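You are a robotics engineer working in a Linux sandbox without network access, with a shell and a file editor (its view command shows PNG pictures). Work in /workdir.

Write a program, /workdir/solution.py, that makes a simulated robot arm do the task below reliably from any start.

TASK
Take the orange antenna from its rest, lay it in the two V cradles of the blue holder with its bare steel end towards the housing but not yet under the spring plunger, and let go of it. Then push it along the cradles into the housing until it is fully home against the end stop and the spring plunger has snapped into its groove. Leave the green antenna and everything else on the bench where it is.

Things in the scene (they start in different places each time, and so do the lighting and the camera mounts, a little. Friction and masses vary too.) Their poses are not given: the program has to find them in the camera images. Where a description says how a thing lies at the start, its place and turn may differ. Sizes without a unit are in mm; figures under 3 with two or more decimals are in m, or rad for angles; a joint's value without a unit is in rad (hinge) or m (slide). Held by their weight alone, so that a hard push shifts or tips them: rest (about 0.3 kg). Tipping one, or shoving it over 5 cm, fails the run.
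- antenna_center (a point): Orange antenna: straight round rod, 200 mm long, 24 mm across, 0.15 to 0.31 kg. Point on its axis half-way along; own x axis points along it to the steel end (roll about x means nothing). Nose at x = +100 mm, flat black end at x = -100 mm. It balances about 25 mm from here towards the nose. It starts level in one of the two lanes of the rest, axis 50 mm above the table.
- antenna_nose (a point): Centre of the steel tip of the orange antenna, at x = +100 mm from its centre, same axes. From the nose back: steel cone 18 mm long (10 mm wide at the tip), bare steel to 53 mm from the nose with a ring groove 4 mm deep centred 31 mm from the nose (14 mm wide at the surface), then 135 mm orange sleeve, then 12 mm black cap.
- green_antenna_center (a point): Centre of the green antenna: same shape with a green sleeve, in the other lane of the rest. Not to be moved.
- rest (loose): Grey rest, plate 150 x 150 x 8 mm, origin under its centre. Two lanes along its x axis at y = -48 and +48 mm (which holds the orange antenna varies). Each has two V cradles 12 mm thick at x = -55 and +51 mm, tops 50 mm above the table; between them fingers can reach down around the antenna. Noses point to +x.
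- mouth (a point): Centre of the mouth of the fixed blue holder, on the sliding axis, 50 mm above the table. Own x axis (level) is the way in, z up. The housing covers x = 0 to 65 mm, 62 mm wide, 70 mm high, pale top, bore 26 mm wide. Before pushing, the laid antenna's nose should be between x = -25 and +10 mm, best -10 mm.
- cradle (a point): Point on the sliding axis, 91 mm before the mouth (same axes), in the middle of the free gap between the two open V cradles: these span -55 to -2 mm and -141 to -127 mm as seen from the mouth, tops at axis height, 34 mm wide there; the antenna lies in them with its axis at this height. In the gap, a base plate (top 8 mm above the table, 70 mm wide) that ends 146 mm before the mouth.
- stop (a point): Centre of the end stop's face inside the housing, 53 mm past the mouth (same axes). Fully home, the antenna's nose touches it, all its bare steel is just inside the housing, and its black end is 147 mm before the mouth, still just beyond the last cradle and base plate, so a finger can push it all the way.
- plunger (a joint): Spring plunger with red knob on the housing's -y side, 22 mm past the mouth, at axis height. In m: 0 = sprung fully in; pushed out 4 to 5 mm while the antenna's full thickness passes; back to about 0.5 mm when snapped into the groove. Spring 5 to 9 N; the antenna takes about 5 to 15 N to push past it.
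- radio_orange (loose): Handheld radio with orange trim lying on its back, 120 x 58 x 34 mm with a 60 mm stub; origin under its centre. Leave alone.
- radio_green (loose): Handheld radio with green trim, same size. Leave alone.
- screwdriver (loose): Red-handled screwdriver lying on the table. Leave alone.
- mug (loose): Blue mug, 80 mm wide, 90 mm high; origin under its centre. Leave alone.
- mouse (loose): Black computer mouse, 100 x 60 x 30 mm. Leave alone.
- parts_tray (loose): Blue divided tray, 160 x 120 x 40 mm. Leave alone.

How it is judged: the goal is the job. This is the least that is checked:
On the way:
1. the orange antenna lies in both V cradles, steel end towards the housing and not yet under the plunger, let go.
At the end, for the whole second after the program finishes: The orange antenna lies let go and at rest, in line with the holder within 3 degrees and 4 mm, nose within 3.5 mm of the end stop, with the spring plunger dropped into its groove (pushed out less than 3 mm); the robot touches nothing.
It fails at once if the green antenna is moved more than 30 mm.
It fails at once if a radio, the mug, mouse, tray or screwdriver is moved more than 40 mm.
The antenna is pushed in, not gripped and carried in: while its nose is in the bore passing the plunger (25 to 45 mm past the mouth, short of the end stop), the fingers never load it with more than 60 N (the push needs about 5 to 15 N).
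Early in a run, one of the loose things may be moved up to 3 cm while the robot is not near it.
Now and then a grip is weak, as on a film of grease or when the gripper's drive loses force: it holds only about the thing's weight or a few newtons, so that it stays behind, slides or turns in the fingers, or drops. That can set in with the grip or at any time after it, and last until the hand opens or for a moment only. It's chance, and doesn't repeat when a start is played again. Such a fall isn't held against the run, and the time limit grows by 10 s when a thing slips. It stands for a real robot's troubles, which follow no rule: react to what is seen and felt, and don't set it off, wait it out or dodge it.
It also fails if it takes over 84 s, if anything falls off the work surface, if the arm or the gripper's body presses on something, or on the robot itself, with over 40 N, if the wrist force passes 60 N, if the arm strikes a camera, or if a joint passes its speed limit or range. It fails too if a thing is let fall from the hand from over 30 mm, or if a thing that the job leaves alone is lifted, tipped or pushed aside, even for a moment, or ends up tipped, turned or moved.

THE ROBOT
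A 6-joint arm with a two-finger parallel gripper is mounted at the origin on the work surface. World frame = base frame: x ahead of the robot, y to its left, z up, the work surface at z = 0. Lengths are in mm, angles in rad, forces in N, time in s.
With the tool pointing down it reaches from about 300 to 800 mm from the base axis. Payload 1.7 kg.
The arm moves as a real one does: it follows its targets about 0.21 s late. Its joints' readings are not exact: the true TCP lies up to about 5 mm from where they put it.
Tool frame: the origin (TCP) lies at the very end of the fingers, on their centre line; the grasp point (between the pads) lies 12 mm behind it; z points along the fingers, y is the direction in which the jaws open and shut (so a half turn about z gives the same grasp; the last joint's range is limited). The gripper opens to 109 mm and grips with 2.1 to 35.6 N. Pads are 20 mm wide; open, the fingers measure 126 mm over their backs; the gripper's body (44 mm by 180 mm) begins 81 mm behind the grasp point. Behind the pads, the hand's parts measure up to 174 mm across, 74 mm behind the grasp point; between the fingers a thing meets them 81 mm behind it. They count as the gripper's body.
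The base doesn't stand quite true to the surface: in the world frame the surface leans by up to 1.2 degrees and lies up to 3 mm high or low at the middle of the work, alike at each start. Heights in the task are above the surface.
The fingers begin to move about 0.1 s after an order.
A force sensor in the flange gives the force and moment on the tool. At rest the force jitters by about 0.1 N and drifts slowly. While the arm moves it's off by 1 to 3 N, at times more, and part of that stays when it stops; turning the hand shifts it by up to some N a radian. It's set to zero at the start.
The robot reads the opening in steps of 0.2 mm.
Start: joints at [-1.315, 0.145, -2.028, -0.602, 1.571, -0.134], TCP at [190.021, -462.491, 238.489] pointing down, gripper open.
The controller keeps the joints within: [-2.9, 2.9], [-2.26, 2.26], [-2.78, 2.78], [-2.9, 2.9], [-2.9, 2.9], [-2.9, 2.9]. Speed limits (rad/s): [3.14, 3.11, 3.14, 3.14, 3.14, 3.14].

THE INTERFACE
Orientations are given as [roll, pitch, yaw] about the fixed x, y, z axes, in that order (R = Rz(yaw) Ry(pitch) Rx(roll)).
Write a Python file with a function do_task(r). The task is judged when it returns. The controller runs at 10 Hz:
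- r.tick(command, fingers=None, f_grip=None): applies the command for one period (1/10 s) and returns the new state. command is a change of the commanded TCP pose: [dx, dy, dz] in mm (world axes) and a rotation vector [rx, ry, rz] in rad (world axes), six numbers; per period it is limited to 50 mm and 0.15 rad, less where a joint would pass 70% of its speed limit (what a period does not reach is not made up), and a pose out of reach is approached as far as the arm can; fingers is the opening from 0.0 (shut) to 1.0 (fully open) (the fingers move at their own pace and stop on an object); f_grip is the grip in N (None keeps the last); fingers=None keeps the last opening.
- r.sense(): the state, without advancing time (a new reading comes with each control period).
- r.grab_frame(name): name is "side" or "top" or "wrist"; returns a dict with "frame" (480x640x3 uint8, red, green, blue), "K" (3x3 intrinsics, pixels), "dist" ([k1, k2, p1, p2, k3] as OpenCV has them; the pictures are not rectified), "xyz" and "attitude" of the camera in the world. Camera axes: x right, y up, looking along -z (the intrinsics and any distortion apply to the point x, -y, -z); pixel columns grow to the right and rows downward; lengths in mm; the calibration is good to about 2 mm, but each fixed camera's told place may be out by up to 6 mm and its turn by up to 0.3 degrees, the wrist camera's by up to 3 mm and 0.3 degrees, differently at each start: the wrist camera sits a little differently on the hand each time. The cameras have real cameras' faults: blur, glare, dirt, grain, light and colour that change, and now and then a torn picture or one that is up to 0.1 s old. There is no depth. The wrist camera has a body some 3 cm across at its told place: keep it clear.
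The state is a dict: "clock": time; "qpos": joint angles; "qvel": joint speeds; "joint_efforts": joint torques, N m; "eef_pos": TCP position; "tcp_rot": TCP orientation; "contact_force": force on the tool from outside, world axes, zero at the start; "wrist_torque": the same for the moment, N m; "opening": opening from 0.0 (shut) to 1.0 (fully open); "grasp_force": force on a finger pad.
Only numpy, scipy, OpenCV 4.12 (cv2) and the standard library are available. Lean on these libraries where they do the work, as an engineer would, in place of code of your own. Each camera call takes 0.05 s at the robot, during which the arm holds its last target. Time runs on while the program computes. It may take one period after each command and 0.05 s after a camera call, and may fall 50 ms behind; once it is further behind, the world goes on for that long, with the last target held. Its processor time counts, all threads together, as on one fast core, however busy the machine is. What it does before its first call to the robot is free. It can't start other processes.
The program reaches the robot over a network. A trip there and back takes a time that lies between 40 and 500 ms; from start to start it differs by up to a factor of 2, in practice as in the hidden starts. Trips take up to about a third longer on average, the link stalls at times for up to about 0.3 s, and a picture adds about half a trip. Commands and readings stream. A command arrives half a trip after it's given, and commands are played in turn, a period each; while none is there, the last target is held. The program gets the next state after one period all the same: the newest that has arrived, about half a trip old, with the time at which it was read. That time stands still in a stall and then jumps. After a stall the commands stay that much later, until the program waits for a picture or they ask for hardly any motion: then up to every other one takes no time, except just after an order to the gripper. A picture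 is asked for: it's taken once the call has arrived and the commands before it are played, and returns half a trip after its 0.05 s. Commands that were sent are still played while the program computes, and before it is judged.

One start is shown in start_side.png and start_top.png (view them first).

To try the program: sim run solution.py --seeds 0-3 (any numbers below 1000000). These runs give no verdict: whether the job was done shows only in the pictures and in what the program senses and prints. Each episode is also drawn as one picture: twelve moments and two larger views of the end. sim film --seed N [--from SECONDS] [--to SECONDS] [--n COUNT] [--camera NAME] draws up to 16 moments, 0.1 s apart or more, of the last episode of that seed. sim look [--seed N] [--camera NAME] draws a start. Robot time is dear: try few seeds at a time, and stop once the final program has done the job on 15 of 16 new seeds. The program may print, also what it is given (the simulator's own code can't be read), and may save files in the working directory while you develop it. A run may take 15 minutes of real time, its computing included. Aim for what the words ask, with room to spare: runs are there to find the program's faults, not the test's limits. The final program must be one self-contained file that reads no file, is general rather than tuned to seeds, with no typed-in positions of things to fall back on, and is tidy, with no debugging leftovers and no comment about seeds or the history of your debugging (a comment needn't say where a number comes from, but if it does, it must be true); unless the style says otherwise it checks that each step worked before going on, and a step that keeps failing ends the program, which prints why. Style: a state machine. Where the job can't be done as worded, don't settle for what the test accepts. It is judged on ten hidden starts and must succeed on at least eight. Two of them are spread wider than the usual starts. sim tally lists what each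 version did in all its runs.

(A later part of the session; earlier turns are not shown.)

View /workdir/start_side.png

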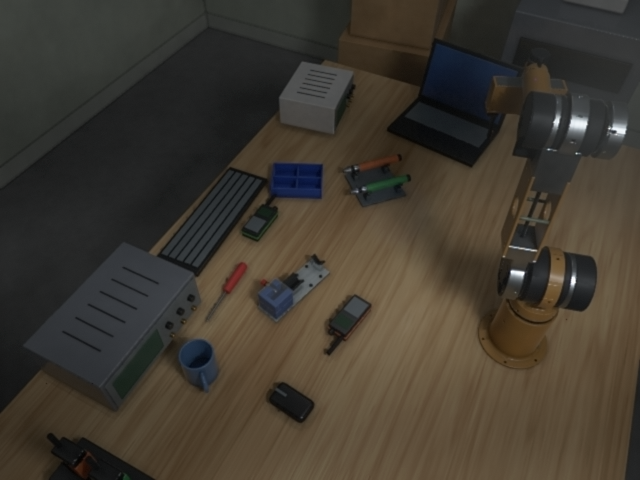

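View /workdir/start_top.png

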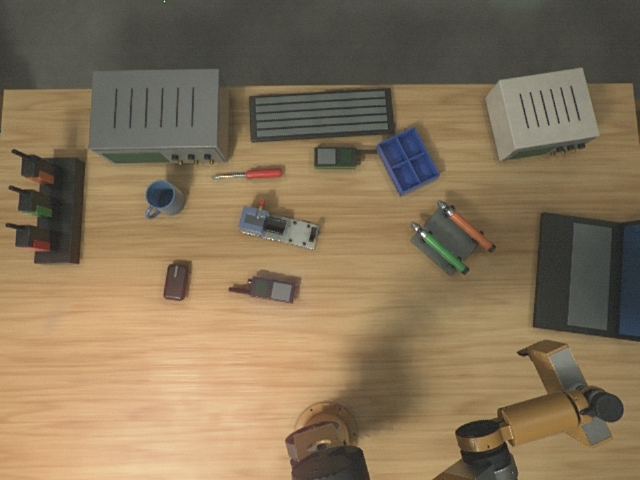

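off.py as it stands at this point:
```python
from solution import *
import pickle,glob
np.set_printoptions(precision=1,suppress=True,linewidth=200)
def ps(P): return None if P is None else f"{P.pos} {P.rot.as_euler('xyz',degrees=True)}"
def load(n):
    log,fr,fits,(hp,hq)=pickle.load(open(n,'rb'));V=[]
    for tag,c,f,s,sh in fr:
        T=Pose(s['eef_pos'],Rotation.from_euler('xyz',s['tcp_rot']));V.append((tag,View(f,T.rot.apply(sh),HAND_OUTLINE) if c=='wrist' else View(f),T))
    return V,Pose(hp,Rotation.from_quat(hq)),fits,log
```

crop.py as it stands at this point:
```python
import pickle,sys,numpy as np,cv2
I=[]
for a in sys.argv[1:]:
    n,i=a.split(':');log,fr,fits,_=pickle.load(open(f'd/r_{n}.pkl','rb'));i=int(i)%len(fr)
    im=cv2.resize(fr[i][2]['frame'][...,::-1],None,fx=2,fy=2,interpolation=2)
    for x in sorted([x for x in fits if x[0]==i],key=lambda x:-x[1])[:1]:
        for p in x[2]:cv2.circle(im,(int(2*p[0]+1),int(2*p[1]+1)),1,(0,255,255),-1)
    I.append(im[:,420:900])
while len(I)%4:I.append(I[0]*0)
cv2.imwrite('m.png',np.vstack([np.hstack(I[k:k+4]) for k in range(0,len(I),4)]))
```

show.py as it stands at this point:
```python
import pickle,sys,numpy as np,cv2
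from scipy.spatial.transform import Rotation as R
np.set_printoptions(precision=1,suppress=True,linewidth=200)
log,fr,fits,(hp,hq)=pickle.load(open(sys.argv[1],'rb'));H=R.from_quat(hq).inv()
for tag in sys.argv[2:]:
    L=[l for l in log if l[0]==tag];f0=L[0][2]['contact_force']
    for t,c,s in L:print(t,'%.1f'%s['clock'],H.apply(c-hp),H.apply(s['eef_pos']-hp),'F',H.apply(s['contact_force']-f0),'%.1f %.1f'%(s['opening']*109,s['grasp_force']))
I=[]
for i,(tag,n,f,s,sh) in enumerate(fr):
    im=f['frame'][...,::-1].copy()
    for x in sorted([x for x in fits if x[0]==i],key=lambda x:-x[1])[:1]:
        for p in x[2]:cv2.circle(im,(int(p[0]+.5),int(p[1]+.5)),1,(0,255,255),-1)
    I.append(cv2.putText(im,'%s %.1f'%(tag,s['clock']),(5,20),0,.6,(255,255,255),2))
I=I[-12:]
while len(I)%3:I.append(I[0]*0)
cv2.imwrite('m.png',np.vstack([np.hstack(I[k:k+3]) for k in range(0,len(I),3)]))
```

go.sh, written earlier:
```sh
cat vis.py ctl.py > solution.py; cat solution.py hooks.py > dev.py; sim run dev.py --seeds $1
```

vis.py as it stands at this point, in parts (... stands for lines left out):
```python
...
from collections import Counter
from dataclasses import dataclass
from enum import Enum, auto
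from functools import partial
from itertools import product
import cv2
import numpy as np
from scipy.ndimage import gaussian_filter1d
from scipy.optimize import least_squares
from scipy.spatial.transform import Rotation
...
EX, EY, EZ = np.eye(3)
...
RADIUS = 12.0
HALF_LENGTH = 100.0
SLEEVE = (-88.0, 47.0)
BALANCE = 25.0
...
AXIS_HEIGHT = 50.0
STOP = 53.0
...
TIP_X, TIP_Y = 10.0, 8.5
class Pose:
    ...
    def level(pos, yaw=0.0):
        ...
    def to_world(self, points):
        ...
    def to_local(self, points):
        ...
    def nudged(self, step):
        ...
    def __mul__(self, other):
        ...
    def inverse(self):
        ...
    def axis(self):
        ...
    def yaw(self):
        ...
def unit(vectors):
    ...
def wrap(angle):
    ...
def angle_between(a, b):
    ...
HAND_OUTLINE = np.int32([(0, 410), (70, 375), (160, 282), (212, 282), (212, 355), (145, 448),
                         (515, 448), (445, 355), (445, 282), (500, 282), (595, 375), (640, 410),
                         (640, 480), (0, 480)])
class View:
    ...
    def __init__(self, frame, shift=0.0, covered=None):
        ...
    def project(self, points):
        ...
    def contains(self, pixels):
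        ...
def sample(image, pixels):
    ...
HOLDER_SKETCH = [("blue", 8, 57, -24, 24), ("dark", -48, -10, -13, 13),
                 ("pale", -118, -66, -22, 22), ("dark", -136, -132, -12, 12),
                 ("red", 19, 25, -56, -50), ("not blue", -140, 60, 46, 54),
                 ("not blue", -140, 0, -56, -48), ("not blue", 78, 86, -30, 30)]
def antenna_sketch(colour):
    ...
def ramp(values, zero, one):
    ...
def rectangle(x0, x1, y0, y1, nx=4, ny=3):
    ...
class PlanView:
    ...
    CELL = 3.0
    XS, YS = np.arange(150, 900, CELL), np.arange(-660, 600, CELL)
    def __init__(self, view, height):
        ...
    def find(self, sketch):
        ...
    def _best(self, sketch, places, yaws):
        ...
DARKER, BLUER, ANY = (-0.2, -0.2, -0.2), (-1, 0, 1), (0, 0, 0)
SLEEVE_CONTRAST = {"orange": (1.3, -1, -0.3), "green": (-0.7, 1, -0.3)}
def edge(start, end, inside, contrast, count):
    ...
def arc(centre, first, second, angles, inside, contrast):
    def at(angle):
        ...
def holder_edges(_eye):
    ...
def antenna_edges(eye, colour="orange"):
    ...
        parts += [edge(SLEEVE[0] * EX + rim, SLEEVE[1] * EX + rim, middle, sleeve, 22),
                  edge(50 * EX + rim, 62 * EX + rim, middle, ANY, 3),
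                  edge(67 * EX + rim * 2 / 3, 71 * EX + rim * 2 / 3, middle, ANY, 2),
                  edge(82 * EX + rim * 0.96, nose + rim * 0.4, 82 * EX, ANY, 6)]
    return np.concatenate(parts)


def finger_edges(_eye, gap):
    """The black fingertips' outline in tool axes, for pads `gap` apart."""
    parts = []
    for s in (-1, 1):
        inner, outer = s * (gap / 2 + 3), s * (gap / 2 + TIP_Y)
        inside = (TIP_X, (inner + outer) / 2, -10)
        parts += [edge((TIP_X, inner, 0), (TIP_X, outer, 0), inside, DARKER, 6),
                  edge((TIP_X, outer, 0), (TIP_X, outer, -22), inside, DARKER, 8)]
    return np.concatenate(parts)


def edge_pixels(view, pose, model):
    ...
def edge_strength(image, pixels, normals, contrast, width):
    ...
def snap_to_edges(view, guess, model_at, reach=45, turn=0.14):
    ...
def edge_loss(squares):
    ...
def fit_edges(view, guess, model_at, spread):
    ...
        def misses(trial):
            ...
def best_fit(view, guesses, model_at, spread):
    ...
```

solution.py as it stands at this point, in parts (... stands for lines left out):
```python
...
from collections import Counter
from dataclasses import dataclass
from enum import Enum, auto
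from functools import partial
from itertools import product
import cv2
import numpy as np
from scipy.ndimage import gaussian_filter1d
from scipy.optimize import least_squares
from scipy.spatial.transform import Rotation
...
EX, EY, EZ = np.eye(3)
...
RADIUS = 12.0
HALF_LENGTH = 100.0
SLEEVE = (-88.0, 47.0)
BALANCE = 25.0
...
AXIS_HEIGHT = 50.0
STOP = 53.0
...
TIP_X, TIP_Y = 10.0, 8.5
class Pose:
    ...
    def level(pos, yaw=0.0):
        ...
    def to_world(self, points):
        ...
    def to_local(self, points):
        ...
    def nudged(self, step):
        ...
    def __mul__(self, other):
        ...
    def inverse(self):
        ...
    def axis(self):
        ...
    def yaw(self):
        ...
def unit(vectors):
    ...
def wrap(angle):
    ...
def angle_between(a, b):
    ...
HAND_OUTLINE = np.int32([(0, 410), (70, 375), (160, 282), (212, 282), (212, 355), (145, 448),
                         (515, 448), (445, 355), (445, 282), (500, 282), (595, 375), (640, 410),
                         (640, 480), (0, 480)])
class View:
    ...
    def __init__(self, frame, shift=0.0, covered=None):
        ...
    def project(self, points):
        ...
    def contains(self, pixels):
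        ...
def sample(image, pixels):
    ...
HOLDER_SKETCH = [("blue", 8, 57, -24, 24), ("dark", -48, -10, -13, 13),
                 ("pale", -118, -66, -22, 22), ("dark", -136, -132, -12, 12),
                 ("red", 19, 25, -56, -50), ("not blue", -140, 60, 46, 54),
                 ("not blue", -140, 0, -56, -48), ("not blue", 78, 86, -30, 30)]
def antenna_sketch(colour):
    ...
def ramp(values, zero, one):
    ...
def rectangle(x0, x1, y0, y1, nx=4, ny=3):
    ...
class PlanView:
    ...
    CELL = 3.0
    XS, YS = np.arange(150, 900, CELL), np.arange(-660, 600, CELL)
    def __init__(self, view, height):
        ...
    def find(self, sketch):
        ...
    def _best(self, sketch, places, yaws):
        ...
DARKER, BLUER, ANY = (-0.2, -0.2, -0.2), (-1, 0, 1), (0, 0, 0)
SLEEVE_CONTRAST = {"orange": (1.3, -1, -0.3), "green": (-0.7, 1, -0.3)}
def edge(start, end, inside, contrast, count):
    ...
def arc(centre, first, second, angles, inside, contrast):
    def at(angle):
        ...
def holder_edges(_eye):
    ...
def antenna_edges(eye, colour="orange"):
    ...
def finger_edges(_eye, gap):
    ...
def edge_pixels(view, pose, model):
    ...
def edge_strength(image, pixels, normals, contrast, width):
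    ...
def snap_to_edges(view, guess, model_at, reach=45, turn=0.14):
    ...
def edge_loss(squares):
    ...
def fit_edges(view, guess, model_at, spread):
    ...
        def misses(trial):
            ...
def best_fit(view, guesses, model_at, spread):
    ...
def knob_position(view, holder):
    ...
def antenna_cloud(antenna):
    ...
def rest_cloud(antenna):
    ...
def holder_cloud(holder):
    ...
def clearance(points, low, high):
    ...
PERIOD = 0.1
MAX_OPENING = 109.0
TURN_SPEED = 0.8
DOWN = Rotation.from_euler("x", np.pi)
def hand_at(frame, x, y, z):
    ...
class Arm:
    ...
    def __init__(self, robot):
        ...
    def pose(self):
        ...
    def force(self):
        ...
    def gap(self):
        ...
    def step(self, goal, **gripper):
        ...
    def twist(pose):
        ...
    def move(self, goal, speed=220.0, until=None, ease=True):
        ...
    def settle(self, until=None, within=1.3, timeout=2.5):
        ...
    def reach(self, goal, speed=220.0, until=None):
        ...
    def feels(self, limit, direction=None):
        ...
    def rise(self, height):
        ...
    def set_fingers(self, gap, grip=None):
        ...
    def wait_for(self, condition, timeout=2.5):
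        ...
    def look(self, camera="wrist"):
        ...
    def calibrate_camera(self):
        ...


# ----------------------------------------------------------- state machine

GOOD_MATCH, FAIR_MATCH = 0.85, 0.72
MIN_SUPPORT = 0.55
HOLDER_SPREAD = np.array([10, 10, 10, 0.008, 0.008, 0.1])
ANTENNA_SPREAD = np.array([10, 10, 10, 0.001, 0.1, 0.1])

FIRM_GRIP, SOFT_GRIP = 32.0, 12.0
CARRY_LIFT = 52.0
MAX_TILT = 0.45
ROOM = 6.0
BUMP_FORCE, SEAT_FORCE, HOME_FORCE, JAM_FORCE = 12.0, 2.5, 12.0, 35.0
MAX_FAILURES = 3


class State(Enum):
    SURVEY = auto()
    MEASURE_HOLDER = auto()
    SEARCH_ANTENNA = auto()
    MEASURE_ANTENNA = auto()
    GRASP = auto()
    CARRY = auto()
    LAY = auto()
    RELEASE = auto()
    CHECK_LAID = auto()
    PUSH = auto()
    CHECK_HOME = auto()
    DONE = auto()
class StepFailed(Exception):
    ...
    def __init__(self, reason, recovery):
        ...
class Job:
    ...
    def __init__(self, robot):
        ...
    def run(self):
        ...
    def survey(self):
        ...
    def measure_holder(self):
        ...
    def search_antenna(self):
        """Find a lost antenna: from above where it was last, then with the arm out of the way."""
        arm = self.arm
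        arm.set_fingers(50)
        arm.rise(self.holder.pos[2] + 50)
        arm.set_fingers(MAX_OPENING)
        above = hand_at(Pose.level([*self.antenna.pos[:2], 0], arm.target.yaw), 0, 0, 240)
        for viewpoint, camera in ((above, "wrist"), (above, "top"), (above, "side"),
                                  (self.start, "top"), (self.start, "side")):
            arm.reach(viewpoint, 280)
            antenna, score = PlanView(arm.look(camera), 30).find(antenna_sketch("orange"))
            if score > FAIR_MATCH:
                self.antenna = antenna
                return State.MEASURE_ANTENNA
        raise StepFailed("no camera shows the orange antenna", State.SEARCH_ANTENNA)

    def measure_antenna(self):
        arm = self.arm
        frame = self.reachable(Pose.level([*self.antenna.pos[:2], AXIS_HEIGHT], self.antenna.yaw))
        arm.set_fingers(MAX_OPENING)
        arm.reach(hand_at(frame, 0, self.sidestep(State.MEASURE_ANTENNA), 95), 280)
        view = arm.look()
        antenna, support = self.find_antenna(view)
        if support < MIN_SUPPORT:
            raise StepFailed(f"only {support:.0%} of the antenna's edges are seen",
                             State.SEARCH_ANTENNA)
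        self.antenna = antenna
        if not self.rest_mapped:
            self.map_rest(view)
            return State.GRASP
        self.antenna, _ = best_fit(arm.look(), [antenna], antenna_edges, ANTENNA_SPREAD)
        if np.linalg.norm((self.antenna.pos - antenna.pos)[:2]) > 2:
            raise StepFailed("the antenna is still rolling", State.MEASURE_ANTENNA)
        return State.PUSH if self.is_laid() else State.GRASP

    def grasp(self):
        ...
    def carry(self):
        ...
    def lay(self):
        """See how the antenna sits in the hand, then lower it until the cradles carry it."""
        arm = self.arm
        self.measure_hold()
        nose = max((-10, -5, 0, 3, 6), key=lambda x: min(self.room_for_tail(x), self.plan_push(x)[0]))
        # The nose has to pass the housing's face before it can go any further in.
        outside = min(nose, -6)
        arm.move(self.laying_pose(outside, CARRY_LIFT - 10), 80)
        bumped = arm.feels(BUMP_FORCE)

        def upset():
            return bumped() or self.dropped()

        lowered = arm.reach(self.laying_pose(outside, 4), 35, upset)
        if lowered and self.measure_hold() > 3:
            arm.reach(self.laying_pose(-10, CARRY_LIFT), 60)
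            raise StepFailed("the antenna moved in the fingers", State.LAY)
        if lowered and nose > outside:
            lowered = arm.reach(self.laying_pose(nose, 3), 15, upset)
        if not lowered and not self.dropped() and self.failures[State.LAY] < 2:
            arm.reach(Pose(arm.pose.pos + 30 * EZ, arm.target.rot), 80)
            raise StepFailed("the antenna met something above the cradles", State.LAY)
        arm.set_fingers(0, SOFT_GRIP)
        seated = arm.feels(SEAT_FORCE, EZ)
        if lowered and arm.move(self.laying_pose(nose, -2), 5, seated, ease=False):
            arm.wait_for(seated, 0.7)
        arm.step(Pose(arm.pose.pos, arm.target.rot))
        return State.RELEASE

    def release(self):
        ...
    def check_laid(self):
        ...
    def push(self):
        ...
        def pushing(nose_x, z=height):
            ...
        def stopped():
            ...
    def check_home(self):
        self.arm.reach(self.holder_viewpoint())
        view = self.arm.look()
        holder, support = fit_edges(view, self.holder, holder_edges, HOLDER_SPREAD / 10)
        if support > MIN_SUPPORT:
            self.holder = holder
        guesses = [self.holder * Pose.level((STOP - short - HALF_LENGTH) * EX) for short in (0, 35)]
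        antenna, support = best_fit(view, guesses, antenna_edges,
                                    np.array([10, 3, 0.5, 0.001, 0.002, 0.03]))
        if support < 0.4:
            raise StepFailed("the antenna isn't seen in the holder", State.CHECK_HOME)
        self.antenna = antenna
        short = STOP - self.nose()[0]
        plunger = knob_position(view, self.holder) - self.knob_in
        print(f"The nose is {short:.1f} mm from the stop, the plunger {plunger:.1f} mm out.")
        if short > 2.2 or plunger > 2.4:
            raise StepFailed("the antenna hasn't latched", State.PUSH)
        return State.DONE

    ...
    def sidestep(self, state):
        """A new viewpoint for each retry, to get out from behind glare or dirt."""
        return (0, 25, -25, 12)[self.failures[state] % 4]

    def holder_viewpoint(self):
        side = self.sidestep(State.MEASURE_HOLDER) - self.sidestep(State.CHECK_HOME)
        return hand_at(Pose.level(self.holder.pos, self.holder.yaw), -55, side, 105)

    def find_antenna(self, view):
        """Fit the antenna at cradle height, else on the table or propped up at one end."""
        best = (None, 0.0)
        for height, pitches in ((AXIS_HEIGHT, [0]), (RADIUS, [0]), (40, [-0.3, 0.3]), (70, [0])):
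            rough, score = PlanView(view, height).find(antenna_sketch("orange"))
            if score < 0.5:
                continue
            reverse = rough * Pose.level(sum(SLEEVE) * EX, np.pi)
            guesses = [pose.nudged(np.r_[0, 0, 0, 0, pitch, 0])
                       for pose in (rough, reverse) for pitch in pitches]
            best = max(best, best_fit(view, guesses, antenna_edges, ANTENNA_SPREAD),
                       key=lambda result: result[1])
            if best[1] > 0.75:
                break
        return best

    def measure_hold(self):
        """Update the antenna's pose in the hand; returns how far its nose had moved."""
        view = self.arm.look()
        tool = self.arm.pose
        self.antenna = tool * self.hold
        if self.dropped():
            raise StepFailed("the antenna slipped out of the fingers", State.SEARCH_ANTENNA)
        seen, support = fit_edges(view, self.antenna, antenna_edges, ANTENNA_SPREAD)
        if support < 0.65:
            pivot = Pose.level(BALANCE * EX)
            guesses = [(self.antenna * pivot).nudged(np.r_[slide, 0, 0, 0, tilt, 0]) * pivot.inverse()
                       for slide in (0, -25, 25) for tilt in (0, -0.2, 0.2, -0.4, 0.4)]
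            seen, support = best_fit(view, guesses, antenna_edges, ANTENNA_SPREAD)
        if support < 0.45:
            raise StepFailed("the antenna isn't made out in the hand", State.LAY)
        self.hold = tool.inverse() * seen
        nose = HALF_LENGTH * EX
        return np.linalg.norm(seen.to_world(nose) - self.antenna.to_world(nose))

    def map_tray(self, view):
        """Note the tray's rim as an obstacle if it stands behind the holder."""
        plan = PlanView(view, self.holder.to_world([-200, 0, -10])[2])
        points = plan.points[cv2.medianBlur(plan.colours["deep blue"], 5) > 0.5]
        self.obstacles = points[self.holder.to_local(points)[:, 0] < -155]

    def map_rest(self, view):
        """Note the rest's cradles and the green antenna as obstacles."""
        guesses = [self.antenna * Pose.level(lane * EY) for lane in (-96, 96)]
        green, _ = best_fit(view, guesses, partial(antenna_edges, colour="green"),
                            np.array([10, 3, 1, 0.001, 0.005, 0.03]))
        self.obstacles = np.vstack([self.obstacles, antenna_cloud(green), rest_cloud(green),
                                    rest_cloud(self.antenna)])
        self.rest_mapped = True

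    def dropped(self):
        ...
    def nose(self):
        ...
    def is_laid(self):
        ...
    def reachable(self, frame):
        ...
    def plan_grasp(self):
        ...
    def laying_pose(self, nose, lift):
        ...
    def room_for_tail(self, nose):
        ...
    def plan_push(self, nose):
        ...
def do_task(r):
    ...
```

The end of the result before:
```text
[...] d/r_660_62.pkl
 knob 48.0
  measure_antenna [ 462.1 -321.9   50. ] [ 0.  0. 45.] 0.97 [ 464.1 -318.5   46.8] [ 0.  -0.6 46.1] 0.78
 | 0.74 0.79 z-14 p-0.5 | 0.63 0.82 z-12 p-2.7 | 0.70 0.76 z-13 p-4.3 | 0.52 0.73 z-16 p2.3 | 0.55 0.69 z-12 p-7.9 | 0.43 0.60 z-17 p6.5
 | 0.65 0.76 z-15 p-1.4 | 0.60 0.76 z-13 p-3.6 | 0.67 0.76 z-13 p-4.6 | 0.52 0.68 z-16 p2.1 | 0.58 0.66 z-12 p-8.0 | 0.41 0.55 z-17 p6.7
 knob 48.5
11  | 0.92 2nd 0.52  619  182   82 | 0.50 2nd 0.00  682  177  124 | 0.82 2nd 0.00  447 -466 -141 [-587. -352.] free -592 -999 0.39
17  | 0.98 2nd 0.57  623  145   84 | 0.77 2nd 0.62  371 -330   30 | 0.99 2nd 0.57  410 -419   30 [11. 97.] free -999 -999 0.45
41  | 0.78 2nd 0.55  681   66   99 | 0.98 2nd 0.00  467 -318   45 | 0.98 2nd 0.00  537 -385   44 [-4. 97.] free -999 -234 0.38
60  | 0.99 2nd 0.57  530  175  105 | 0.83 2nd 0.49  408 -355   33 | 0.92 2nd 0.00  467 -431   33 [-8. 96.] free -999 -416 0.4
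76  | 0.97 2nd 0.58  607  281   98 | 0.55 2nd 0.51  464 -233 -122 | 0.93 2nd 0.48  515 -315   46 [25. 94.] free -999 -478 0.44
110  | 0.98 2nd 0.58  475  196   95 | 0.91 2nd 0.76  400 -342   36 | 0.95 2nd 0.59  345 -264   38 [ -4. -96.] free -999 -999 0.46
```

```bash
cd /workdir; cat > ed.py <<'E'
def rep(s,a,b):
    assert s.count(a)==1,(s.count(a),a);return s.replace(a,b)
def cut(s,a,b,new):
    i=s.index(a);j=s.index(b,i);return s[:i]+new+s[j:]
E
python3 - <<'E'
from ed import *
s=open('ctl.py').read()
s=cut(s,'        if lowered and self.measure_hold() > 3','        if lowered and nose > outside','')
s=cut(s,'    def find_antenna','    def map_tray','''    def find_antenna(self, view):
        """Fit the antenna where expected, else at cradle height, on the table, or propped up."""
        best = (None, 0.0)
        for height, pitches in ((None, [0]), (AXIS_HEIGHT, [0]), (RADIUS, [0]),
                                (40, [-0.3, 0.3]), (70, [0])):
            rough, score = self.antenna, 1.0
            if height:
                rough, score = PlanView(view, height).find(antenna_sketch("orange"))
            if score < 0.45:
                continue
            reverse = rough * Pose.level(sum(SLEEVE) * EX, np.pi)
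            guesses = [pose.nudged(np.r_[0, 0, 0, 0, pitch, 0])
                       for pose in (rough, reverse) for pitch in pitches]
            best = max(best, best_fit(view, guesses, antenna_edges, ANTENNA_SPREAD),
                       key=lambda result: result[1])
            if best[1] > 0.76:
                break
        return best

    def measure_hold(self):
        """Update the antenna's pose in the hand.

        Its tilt shows only faintly from the wrist, so a small change in it is taken for noise.
        """
        view = self.arm.look()
        tool = self.arm.pose
        self.antenna = tool * self.hold
        if self.dropped():
            raise StepFailed("the antenna slipped out of the fingers", State.SEARCH_ANTENNA)
        seen, _ = best_fit(view, [self.antenna], antenna_edges, SLIDING_SPREAD)
        tilted, support = fit_edges(view, seen, antenna_edges, TILTING_SPREAD)
        if support < 0.6 or angle_between(tilted.axis, seen.axis) > 0.07:
            pivot = Pose.level(self.hold.inverse().pos[0] * EX)
            guesses = [(self.antenna * pivot).nudged(np.r_[slide, 0, 0, 0, tilt, 0]) * pivot.inverse()
                       for slide in (0, -25, 25) for tilt in (0, -0.2, 0.2, -0.4, 0.4)]
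            slipped, slipped_support = best_fit(view, guesses, antenna_edges, 2 * TILTING_SPREAD)
            if max(support, slipped_support) < 0.4:
                raise StepFailed("the antenna isn't made out in the hand", State.LAY)
            if slipped_support > support:
                seen = slipped
        self.hold = tool.inverse() * seen

''')
s=rep(s,"0.001, 0.1, 0.1])\n","0.001, 0.1, 0.1])\nSLIDING_SPREAD = np.array([10, 3, 0.2, 0.001, 0.002, 0.03])\nTILTING_SPREAD = np.array([10, 1, 1, 0.001, 0.03, 0.03])\n")
s=rep(s,'''        antenna, support = best_fit(view, guesses, antenna_edges,
                                    np.array([10, 3, 0.5, 0.001, 0.002, 0.03]))
''','''        antenna, support = best_fit(view, guesses, tail_edges, SLIDING_SPREAD)
''')
s=rep(s,'''        green, _ = best_fit(view, guesses, partial(antenna_edges, colour="green"),
                            np.array([10, 3, 1, 0.001, 0.005, 0.03]))
''','''        green, _ = best_fit(view, guesses, partial(antenna_edges, colour="green"), SLIDING_SPREAD)
''')
s=rep(s,'''        self.antenna = antenna
        if not self.rest_mapped:''','''        self.antenna = antenna
        if np.linalg.norm((antenna.pos - frame.pos)[:2]) > 55:
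            raise StepFailed("the antenna is too far off centre to measure", State.MEASURE_ANTENNA)
        if not self.rest_mapped:''')
open('ctl.py','w').write(s)
s=open('vis.py').read()
s=rep(s,'def finger_edges','''def tail_edges(eye):
    """The part of the antenna's model that stays outside the housing."""
    model = antenna_edges(eye)
    return model[model[:, 0, 0] < SLEEVE[1] - 3]


def finger_edges''')
open('vis.py','w').write(s)
E
sh go.sh 6,120,42,11,39,9
```

```text
seed 6: ran (39.25 s, 1.02 s of it while the program computed)
  peaks (forces smoothed over 0.04 s; joint_speed as a share of its limit): {'wrist_N': 16.89, 'joint_speed': 0.25}
  printed:
    0.6 survey [0. 0. 0.] 0.0 m0.98 m0.98
    5.9 measure_holder [601.   83.1  56.4] [ 0.  -1.3 93.3] knob 46.5 0.0 0.99
    8.6 measure_antenna [ 562.7 -269.8   49. ] [ 0.  -0.3 25.2] 0.93 0.68 0.0 0.75
    12.4 grasp [-25.1  -0.  -13.8] [-180.     0.2    0. ] 23.4
    15.6 carry 
    16.0 measure_hold [-24.8   0.5 -13.8] [-180.     0.2    0.3] 0.82 0.87
    20.8 lay 
    22.1 release [-94.   -0.1  -0.8] [-0.  -0.1 -0. ]
    23.8 check_laid [-95.6  -0.3  -7.6] [-0.1  3.9 -0.3] 0.76
    23.8 s: CHECK_LAID failed: the antenna doesn't lie right in the cradles
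    25.7 measure_antenna [606.5 -10.9  51.7] [ 0.   0.1 93.2] 0.84 0.64 0.84
    35.8 push (np.float64(0.004524020435220155), 4, -12, -7)
    The nose is -0.2 mm from the stop, the plunger 0.2 mm out.
    37.7 check_home [-46.8   0.2  -0. ] [-0.  -0.   0.4] 0.89 0.73 0.73
    Done after 37.7 s: antenna home, plunger in its groove.
    d/r_601_83.pkl
seed 120: ran (68.81 s, 3.98 s of it while the program computed)
  peaks (forces smoothed over 0.04 s; joint_speed as a share of its limit): {'wrist_N': 13.97, 'joint_speed': 0.27}
  printed:
    0.6 survey [0. 0. 0.] 0.0 m0.99 m0.95
    6.0 measure_holder [615.5  84.6  50.4] [ 0.3 -0.9 95.2] knob 47.0 0.0 0.96
    8.9 measure_antenna [ 566.9 -243.9   45.2] [-0.  -0.4 19.7] 0.78 0.51 0.0 0.83
    12.7 grasp [-25.   -0.2 -13.6] [-179.9    0.3    0. ] 23.4
    15.9 carry 
    16.2 measure_hold [-25.4  -1.5 -13.6] [-179.9    0.3   -0.2] 0.62 0.62
    19.9 lay 
    21.1 release [-97.1  -0.    1.8] [ 0.  -0.1 -0. ]
    22.7 check_laid [-96.7  -3.3   2.2] [0.1 3.2 2.5] 0.74
    22.7 s: CHECK_LAID failed: the antenna doesn't lie right in the cradles
    26.0 measure_antenna [627.5 -11.1  51.6] [ 0.3  2.1 97.7] 0.7 0.45 m0.74 0.22 0.3 m0.78 0.31 0.19 m0.74 0.24 0.24 0.21 0.23 m0.76 0.29 0.34 0.71
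    29.6 grasp [-24.9  -0.3 -14.6] [-179.6   -2.2   -0. ] 23.4
    31.3 carry 
    31.7 measure_hold [-25.6  -1.4 -18. ] [-179.9  -11.6   -0. ] 0.55 0.73 0.8 0.43 0.81 0.5 0.74 0.78 0.71 0.83 0.51 0.72 0.41 0.37 0.37 0.58 0.36
    36.9 lay 
    38.1 release [-97.1  -0.1   0.4] [ 0.  -0.1  0. ]
    39.8 check_laid [-97.5  -3.3   4. ] [0.1 2.5 2.4] 0.77
    39.8 s: CHECK_LAID failed: the antenna doesn't lie right in the cradles
    41.9 measure_antenna [627.6 -12.9  50. ] [ 0.3  2.8 97.6] 0.77 0.47 0.77
    45.6 grasp [-24.9  -0.2 -14.9] [-179.6   -2.9   -0. ] 23.4
    47.3 carry 
    47.6 measure_hold [-25.3  -1.2 -14.9] [-179.6   -2.9   -0.2] 0.8 0.78
    51.7 lay 
    52.9 release [-97.2  -0.3   0.2] [ 0.3 -0.1  0. ]
    54.7 check_laid [-97.   -3.    2.8] [0.4 2.8 2.4] 0.78
    65.3 push (np.float64(-2.268632699199852), 9, -12, -7)
    The nose is -0.2 mm from the stop, the plunger 1.0 mm out.
    67.3 check_home [-46.8   0.9   0. ] [0.1 0.  0.8] 0.85 0.5 0.5
    Done after 67.3 s: antenna home, plunger in its groove.
    d/r_615_84.pkl
seed 42: ran (35.94 s, 1.94 s of it while the program computed)
  peaks (forces smoothed over 0.04 s; joint_speed as a share of its limit): {'wrist_N': 19.16, 'joint_speed': 0.26}
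  printed:
    0.5 survey [0. 0. 0.] 0.0 m1.00 m0.98
    5.5 measure_holder [516.3  17.7  52.4] [-0.2 -1.3 97.2] knob 47.25 0.0 0.99
    8.2 measure_antenna [ 450.5 -278.    48. ] [ 0.  -1.1 25.9] 0.71 0.57 m0.99 0.7 0.56 m0.86 0.59 0.47 m0.96 0.49 0.71 0.51 0.55 m0.95 0.78 0.42 0.0 0.89
    13.0 grasp [-24.9   0.1 -13.6] [-180.    1.    0.] 23.4
    15.9 carry 
    16.2 measure_hold [-24.6  -1.  -13.5] [-180.     1.    -0.2] 0.73 0.84
    19.3 lay 
    20.5 release [-110.    -0.1    1.3] [-0.  -0.1  0. ]
    21.9 check_laid [-110.3    0.1   -0.6] [-0.   0.7 -0.2] 0.83
    32.6 push (6.0, 9, 0, -7)
    The nose is -0.2 mm from the stop, the plunger 0.8 mm out.
    34.4 check_home [-46.8   0.3  -0.1] [-0.  -0.   0.3] 0.87 0.72 0.7
    Done after 34.4 s: antenna home, plunger in its groove.
    d/r_516_17.pkl
seed 11: ran (38.56 s, 0.98 s of it while the program computed)
  peaks (forces smoothed over 0.04 s; joint_speed as a share of its limit): {'wrist_N': 13.02, 'joint_speed': 0.25}
  printed:
    1.0 survey [0. 0. 0.] 0.0 m0.93 m0.51 m0.92
    6.1 measure_holder [620.9 191.5  53.7] [ 0.1 -1.1 84.5] knob 46.5 0.0 0.99
    9.2 measure_antenna [ 421.9 -370.1   43.6] [-0.  -0.2 38.7] 0.79 0.52 0.88 0.09
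    13.1 grasp [-24.9   0.5 -14.3] [180.    0.1   0. ] 23.4
    17.1 carry 
    17.4 measure_hold [-24.5   1.1 -14.2] [180.    0.1  -0. ] 0.7 0.76
    20.3 lay 
    21.5 release [-109.9    0.1    1.4] [-0.  -0.1  0. ]
    23.0 check_laid [-109.8    0.3   -0.1] [-0.   0.3  0.1] 0.9
    35.2 push (6.0, 9, 0, -7)
    The nose is 0.1 mm from the stop, the plunger 0.5 mm out.
    37.0 check_home [-47.1   0.5  -0. ] [-0.  -0.   0.4] 0.88 0.73 0.72
    Done after 37.0 s: antenna home, plunger in its groove.
    d/r_620_191.pkl
seed 39: ran (36.87 s, 0.98 s of it while the program computed)
  peaks (forces smoothed over 0.04 s; joint_speed as a share of its limit): {'wrist_N': 25.44, 'joint_speed': 0.3}
  printed:
    0.5 survey [0. 0. 0.] 0.0 m0.85 m0.98
    5.3 measure_holder [593.2 258.   55.5] [ 0.1 -1.  76.5] knob 46.75 0.0 0.96
    8.5 measure_antenna [ 561.5 -338.    45. ] [ 0.   0.2 30.6] 0.83 0.55 0.14 0.86
    12.2 grasp [-24.9  -0.1 -14. ] [-180.    -0.3   -0. ] 23.4
    16.4 carry 
    16.8 measure_hold [-25.4   1.3 -14.1] [-180.    -0.3    0.3] 0.82 0.84
    20.3 lay 
    21.5 release [-109.9   -0.1   -0.8] [-0.1 -0.1  0. ]
    22.8 check_laid [-109.5   -0.2   -0.2] [-0.1  0.4 -0.1] 0.85
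    33.5 push (6.0, 9, 0, -7)
    The nose is -0.4 mm from the stop, the plunger 0.5 mm out.
    35.3 check_home [-46.6   0.2  -0. ] [-0.  -0.   0.1] 0.87 0.7 0.69
    Done after 35.3 s: antenna home, plunger in its groove.
    d/r_593_258.pkl
seed 9: ran (35.64 s, 1.93 s of it while the program computed)
  peaks (forces smoothed over 0.04 s; joint_speed as a share of its limit): {'wrist_N': 19.05, 'joint_speed': 0.23}
  printed:
    0.4 survey [0. 0. 0.] 0.0 m0.98 m0.97
    5.5 measure_holder [531.8 174.9  53.3] [ 0.  -0.8 99.6] knob 47.0 0.0 0.99
    8.2 measure_antenna [ 625.2 -268.9   43.5] [-0.   0.4 65.6] 0.83 0.63 0.15 0.86
    11.8 grasp [-25.    0.4 -14.5] [180.   -0.6  -0. ] 23.4
    15.1 carry 
    15.4 measure_hold [-23.    1.2 -12.3] [180.    7.1  -0. ] 0.42 0.76 0.81 0.77 0.77 0.63 0.44 0.78 0.77 0.78 0.49 0.44 0.4 0.47 0.38 0.69 0.6
    19.3 lay 
    20.4 release [-110.1    0.     1.6] [-0.1 -0.1  0. ]
    21.9 check_laid [-110.8    0.     0.9] [-0.1 -0.3  0.1] 0.8
    32.3 push (6.0, 9, 0, -7)
    The nose is 1.0 mm from the stop, the plunger 0.8 mm out.
    34.1 check_home [-48.    0.6  -0.4] [-0.  -0.   0.3] 0.87 0.64 0.67
    Done after 34.1 s: antenna home, plunger in its groove.
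    d/r_531_175.pkl
seed 6 drawn, picture: /workdir/pics/film_13_6.png
seed 9 drawn, picture: /workdir/pics/film_13_9.png
seed 11 drawn, picture: /workdir/pics/film_13_11.png
seed 39 drawn, picture: /workdir/pics/film_13_39.png
seed 42 drawn, picture: /workdir/pics/film_13_42.png
seed 120 drawn, picture: /workdir/pics/film_13_120.png
6 run
```

```bash
cd /workdir; python3 -c "
from off import *
for n in('615_84','601_83','531_175'):
  V,H,fits,_=load(f'd/r_{n}.pkl');print([(i,v[0]) for i,v in enumerate(V)])
  i=[v[0] for v in V].index('measure_antenna');g=max([f for f in fits if f[0]==i][-2:],key=lambda f:f[1]);G=H.inverse()*Pose(g[3],Rotation.from_quat(g[4]));print(ps(G),G.to_world(100*EX))
"; python3 crop.py 615_84:3 615_84:6 615_84:-1 601_83:3 601_83:6 601_83:-1 531_175:5 531_175:-1; cp m.png m2.png; python3 show.py d/r_593_258.pkl lay release | tail -32
```

View /workdir/m2.png

```text
[(0, 'survey'), (1, 'survey'), (2, 'measure_holder'), (3, 'measure_holder'), (4, 'measure_antenna'), (5, 'lay'), (6, 'check_laid'), (7, 'measure_antenna'), (8, 'measure_antenna'), (9, 'lay'), (10, 'check_laid'), (11, 'measure_antenna'), (12, 'measure_antenna'), (13, 'lay'), (14, 'check_laid'), (15, 'check_home')]
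[-226.8   92.2   -2.2] [ -1.   -0.5 -75.4] [-201.5   -4.5   -1.3]
[(0, 'survey'), (1, 'survey'), (2, 'measure_holder'), (3, 'measure_holder'), (4, 'measure_antenna'), (5, 'lay'), (6, 'check_laid'), (7, 'measure_antenna'), (8, 'measure_antenna'), (9, 'check_home')]
[-258.7   87.5   -1.7] [ -1.3   0.1 -68. ] [-221.2   -5.1   -1.9]
[(0, 'survey'), (1, 'survey'), (2, 'measure_holder'), (3, 'measure_holder'), (4, 'measure_antenna'), (5, 'lay'), (6, 'check_laid'), (7, 'check_home')]
[-399.    63.3   -4.5] [ -0.4   1.1 -33.7] [-315.8    7.9   -6.3]
lay 18.3 [-84.6   1.4 -10.6] [-84.6   1.6  -4.4] F [-0.5  0.4  0.5] 23.4 32.0
lay 18.4 [-84.6   1.4 -10.6] [-84.6   1.6  -7.7] F [0.6 0.5 0.7] 23.4 32.0
lay 18.6 [-84.6   1.4 -10.6] [-84.6   1.6  -9.5] F [-0.1  0.1  0.9] 23.4 32.0
lay 18.6 [-84.6   1.4 -10.6] [-84.6   1.5 -10.1] F [0.1 0.2 1.2] 23.4 32.0
lay 18.8 [-84.6   1.4 -10.6] [-84.5   1.4 -10.3] F [0.4 0.  1.3] 23.4 32.0
lay 18.8 [-84.6   1.4 -11.1] [-84.5   1.4 -10.3] F [0.3 0.1 1.4] 23.7 11.9
lay 18.9 [-84.6   1.4 -11.6] [-84.5   1.4 -10.4] F [0.7 0.1 1.2] 23.7 12.0
lay 19.1 [-84.6   1.4 -12.1] [-84.5   1.4 -10.5] F [ 0.3 -0.   1.5] 23.7 12.0
lay 19.2 [-84.6   1.4 -12.6] [-84.6   1.5 -10.8] F [0.6 0.  1.1] 23.7 12.0
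lay 19.2 [-84.6   1.4 -13.1] [-84.6   1.5 -11.3] F [0.4 0.3 0.9] 23.7 12.0
lay 19.4 [-84.6   1.4 -13.6] [-84.6   1.5 -11.8] F [ 0.7 -0.2  1.3] 23.7 12.0
lay 19.4 [-84.6   1.4 -14.1] [-84.6   1.5 -12.4] F [0.1 0.2 1.2] 23.7 12.0
lay 19.6 [-84.6   1.4 -14.6] [-84.6   1.6 -12.9] F [0.1 0.1 1.3] 23.7 12.0
lay 19.7 [-84.6   1.4 -15.1] [-84.6   1.6 -13.4] F [ 0.3 -0.4  1. ] 23.7 12.0
lay 19.8 [-84.6   1.4 -15.6] [-84.7   1.6 -13.9] F [ 0.2 -0.1  1.1] 23.7 12.0
lay 19.9 [-84.6   1.4 -16.1] [-84.7   1.6 -14.3] F [-0.1 -0.2  1.4] 23.7 12.0
lay 19.9 [-84.6   1.4 -16.6] [-84.6   1.5 -14.7] F [0.6 0.4 2.1] 23.7 12.0
lay 20.1 [-84.6   1.4 -16.6] [-84.6   1.5 -15.1] F [0.5 0.7 3.7] 23.7 12.0
lay 20.2 [-84.6   1.4 -16.6] [-84.5   1.3 -15.2] F [-3.8  7.  11.6] 23.7 12.0
lay 20.3 [-84.5   1.3 -15.2] [-84.5   1.3 -15.4] F [-5.2 10.6 15.5] 23.7 12.0
release 20.4 [-84.5   1.3 -15.2] [-84.4   1.3 -15.4] F [0. 0. 0.] 23.7 12.0
release 20.5 [-84.5   1.3 -15.2] [-84.4   1.3 -15.4] F [ 0.1  0.  -0.6] 23.7 12.0
release 20.6 [-84.5   1.3 -15.2] [-84.3   1.3 -15.5] F [  6.2 -12.6 -13.6] 24.9 0.0
release 20.6 [-84.5   1.3 -15.2] [-84.3   1.3 -15.4] F [  6.1 -12.  -12.8] 37.0 0.0
release 20.8 [-84.5   1.3 -15.2] [-84.3   1.3 -15.4] F [  5.9 -11.8 -13.1] 48.4 0.0
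release 20.9 [-84.5   1.3 -11.8] [-84.3   1.3 -15.5] F [  6.3 -12.  -13.2] 49.9 0.0
release 21.0 [-84.3   1.4  -2.5] [-84.3   1.3 -15.5] F [  6.2 -11.6 -12.9] 50.0 0.0
release 21.1 [-84.1   1.4  10.2] [-84.4   1.4 -15.6] F [  6.4 -12.  -12.5] 50.0 0.0
release 21.1 [-83.9   1.4  23. ] [-84.9   2.5 -16. ] F [  6.4 -11.7 -13.7] 50.0 0.0
release 21.2 [-83.7   1.4  32.3] [-84.9   2.8 -10.8] F [  6.1 -11.3 -14.7] 50.0 0.0
release 21.4 [-83.7   1.4  35.7] [-84.6   2.5   0.9] F [  5.  -10.8 -14.3] 50.0 0.0
release 21.5 [-83.7   1.4  35.7] [-84.    1.7  14. ] F [  6.6 -10.9 -12.9] 50.0 0.0
```

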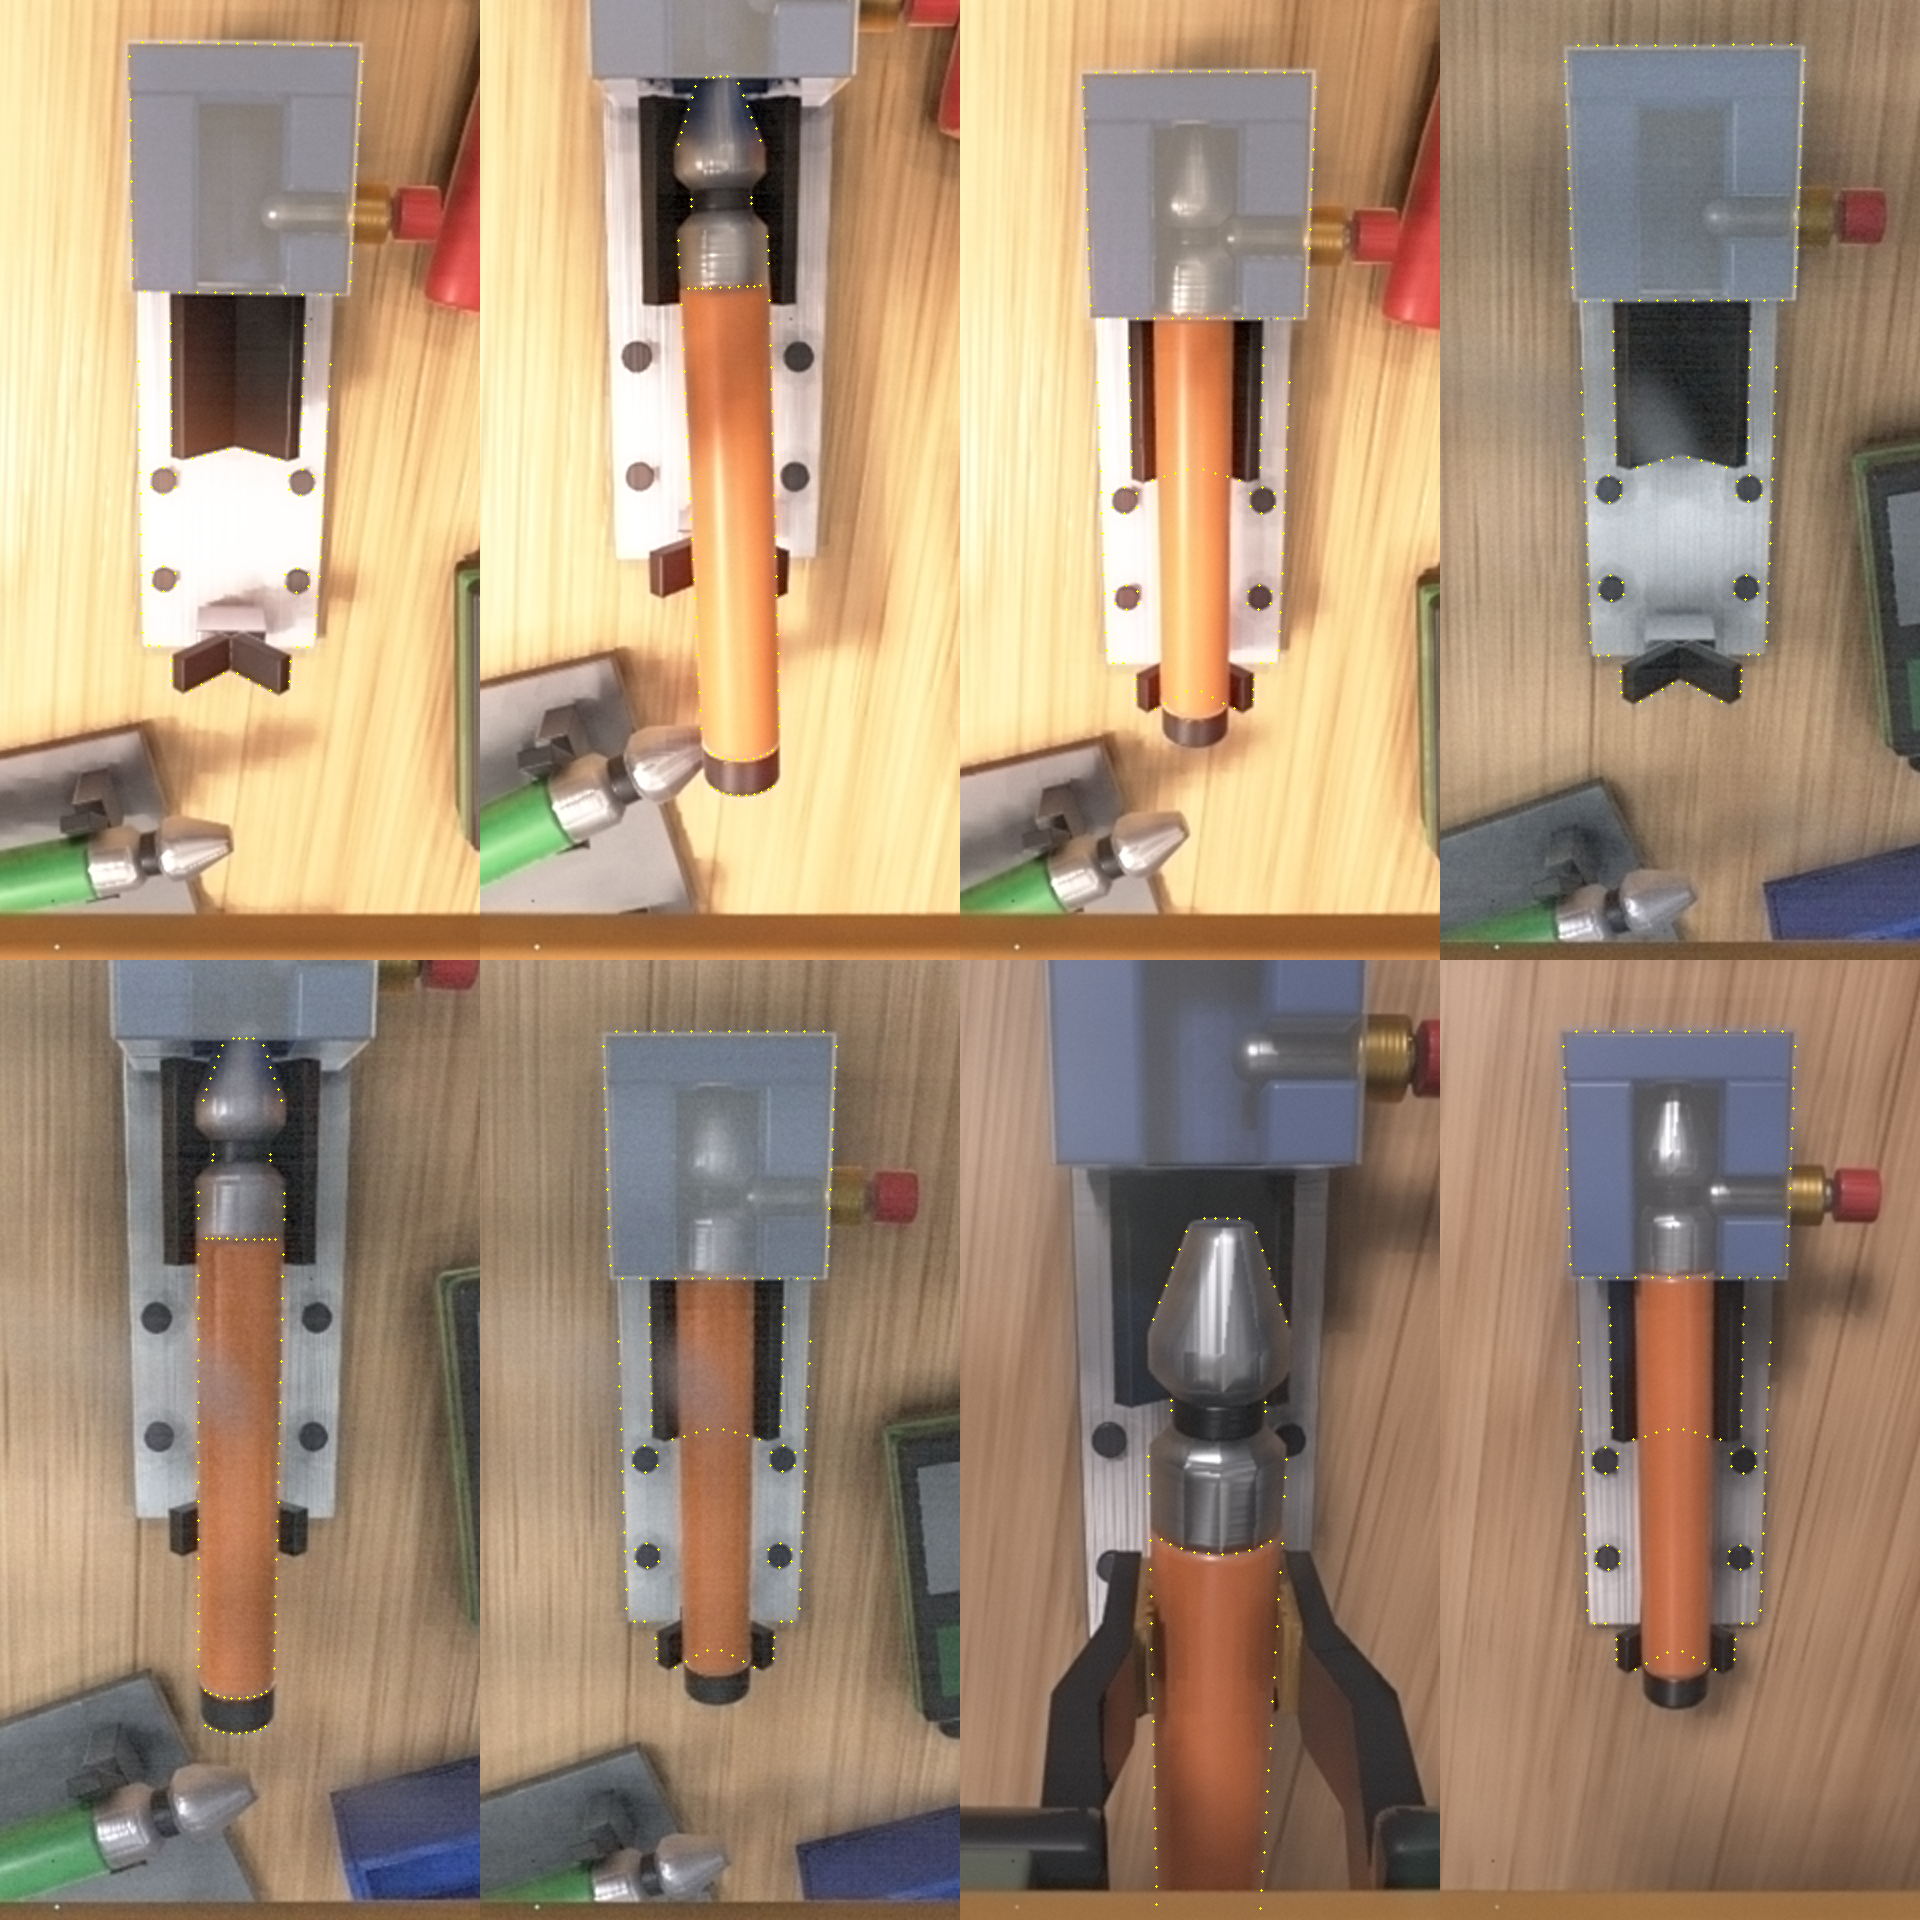

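```bash
cd /workdir; python3 -c "
from off import *
V,H,fits,log=load('d/r_531_175.pkl');T=V[5][2]
for f in fits:
  if f[0]==5:print(round(f[1],2),ps(T.inverse()*Pose(f[3],Rotation.from_quat(f[4]))))
for t,c,s in log[::2]:
  if t in('carry','lay'):print(t,round(s['clock'],1),H.to_local(s['eef_pos']),s['contact_force'],1000*Rotation.from_euler('xyz',s['tcp_rot']).inv().apply(s['wrist_torque']),round(s['opening']*109,1),round(s['grasp_force'],1))
"
```

```text
0.42 [-25.3   1.5 -14.6] [180.   -0.5  -0.1]
0.76 [-23.7   1.4 -15.2] [180.    3.7  -0.1]
0.81 [-23.    1.2 -12.3] [180.    7.1  -0. ]
0.77 [-22.2   1.2  -9.5] [180.   10.3  -0.1]
0.77 [-24.    1.6 -19.8] [179.8  -0.4  -0.2]
0.63 [-20.    1.1  -4.7] [179.9  16.3  -0.1]
0.44 [-30.    2.2 -24.4] [179.7 -20.1  -3.1]
0.78 [-23.    1.2 -12.1] [-179.9    7.3   -0. ]
0.77 [-22.3   1.2 -10. ] [180.    9.9  -0.1]
0.78 [-24.    1.6 -19.6] [179.8  -0.3  -0.1]
0.49 [-29.8   1.3  -6.2] [-179.7   25.9    0.8]
0.44 [-29.3   2.2 -25.8] [-179.6  -19.9   -2.9]
0.4 [  0.7   1.3 -12.6] [180.    5.4   0.2]
0.47 [ -1.7   1.3 -10.8] [180.   10.6   0.1]
0.38 [  2.6   1.5 -18.8] [180.   -6.9  -0. ]
0.69 [-20.6   1.1  -6.2] [179.9  14.6  -0.1]
0.6 [-22.5   1.7 -28.4] [-180.   -11.2   -0.2]
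carry 11.9 [-432.6  -31.3  -18.5] [-1.8  2.1 -0.9] [-297.4   54.9   42.6] 23.4 32.0
carry 12.1 [-432.6  -31.3  -18.5] [-1.8  1.8 -0.7] [-289.9   53.3   43.2] 23.4 32.0
carry 12.3 [-432.3  -30.9  -16.9] [-3.2  2.5 -3.2] [-7.4 22.5 72.7] 23.4 32.0
carry 12.5 [-432.6  -31.5   -2.8] [-3.2  2.6 -3.6] [-37.7  34.5  64.2] 23.4 32.0
carry 12.7 [-432.1  -31.2   13.9] [-2.6  2.6 -3.3] [-23.5  34.3  62.9] 23.4 32.0
carry 12.9 [-432.3  -31.8   33.1] [-3.4  2.2 -2.6] [-30.2  36.9  65.2] 23.4 32.0
carry 13.1 [-431.7  -32.    41.5] [-3.7  2.7 -3.2] [-21.   16.5  64.4] 23.4 32.0
carry 13.3 [-421.4  -30.3   41.4] [-3.3  1.1 -2.2] [-25.4  -9.8  57. ] 23.4 32.0
carry 13.5 [-393.7  -27.9   41.2] [-3.2  1.9 -3.4] [-47.9  -6.4  59.1] 23.4 32.0
carry 13.7 [-356.7  -24.9   41. ] [-3.4  1.3 -3. ] [-46.2  -1.2  62.3] 23.4 32.0
carry 13.9 [-304.   -20.3   40.5] [-3.1  0.5 -2.2] [-41.6   7.   69.4] 23.4 32.0
carry 14.1 [-248.1  -15.3   39.9] [-4.7  3.7 -1.7] [-30.1  13.6  67.7] 23.4 32.0
carry 14.3 [-191.2  -10.    39.3] [-4.6  2.6 -3. ] [-31.9  35.5  70.9] 23.4 32.0
carry 14.5 [-145.6   -5.5   38.7] [-3.7  1.2 -4.2] [-30.7  32.   73.7] 23.4 32.0
carry 14.7 [-110.1   -2.    38.3] [-3.4  1.  -2.2] [-29.1  14.5  75.7] 23.4 23.1
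carry 14.9 [-91.   -0.   37.9] [-3.7  1.7 -1.7] [-25.7  40.4  74.1] 23.4 32.0
carry 15.1 [-86.2   0.5  37.8] [-4.   1.9 -2.9] [-30.9   2.9  81. ] 23.4 32.0
lay 16.8 [-85.    0.5  37.9] [-3.9  1.2 -2.6] [-22.9   0.1  70.4] 23.4 32.0
lay 17.0 [-86.8  -0.8  39. ] [-4.7  0.7 -3.2] [-42.2  10.3  86.8] 23.4 32.0
lay 17.2 [-87.2   0.3  31.6] [-4.7  2.  -2.6] [-15.4 124.6  82.9] 23.4 32.0
lay 17.4 [-88.4   0.7  26.4] [-3.8  1.7 -2.2] [-20.8 116.6  81. ] 23.4 32.0
lay 17.6 [-88.9   1.   18.6] [-4.4  1.1 -2.1] [-27.  126.4  82.3] 23.4 32.0
lay 17.8 [-88.9   1.3   7.7] [-4.7  1.5 -2.6] [-34.7 133.8  88.6] 23.4 32.0
lay 18.0 [-88.8   1.5  -1.9] [-3.5  1.4 -2.6] [-18.1 128.9  76.2] 23.4 32.0
lay 18.2 [-88.8   1.6  -8.8] [-4.5  1.5 -2.4] [-23.8 127.3  76.2] 23.4 32.0
lay 18.4 [-88.8   1.5 -10.6] [-4.   1.5 -2.5] [-25.5 135.3  80.3] 23.4 32.0
lay 18.6 [-88.8   1.4 -10.7] [-4.1  1.8 -2.4] [-23.2 128.2  82.8] 23.7 12.0
lay 18.8 [-88.8   1.4 -11.2] [-4.1  1.6 -2.4] [-25.8 125.7  92.3] 23.7 12.0
lay 19.0 [-88.8   1.5 -12.2] [-4.9  1.3 -1.2] [118.5 134.   45.2] 23.7 12.0
lay 19.2 [-88.9   1.5 -13.2] [-6.5  1.   1.1] [376.3 123.4  19.1] 23.7 12.0
```

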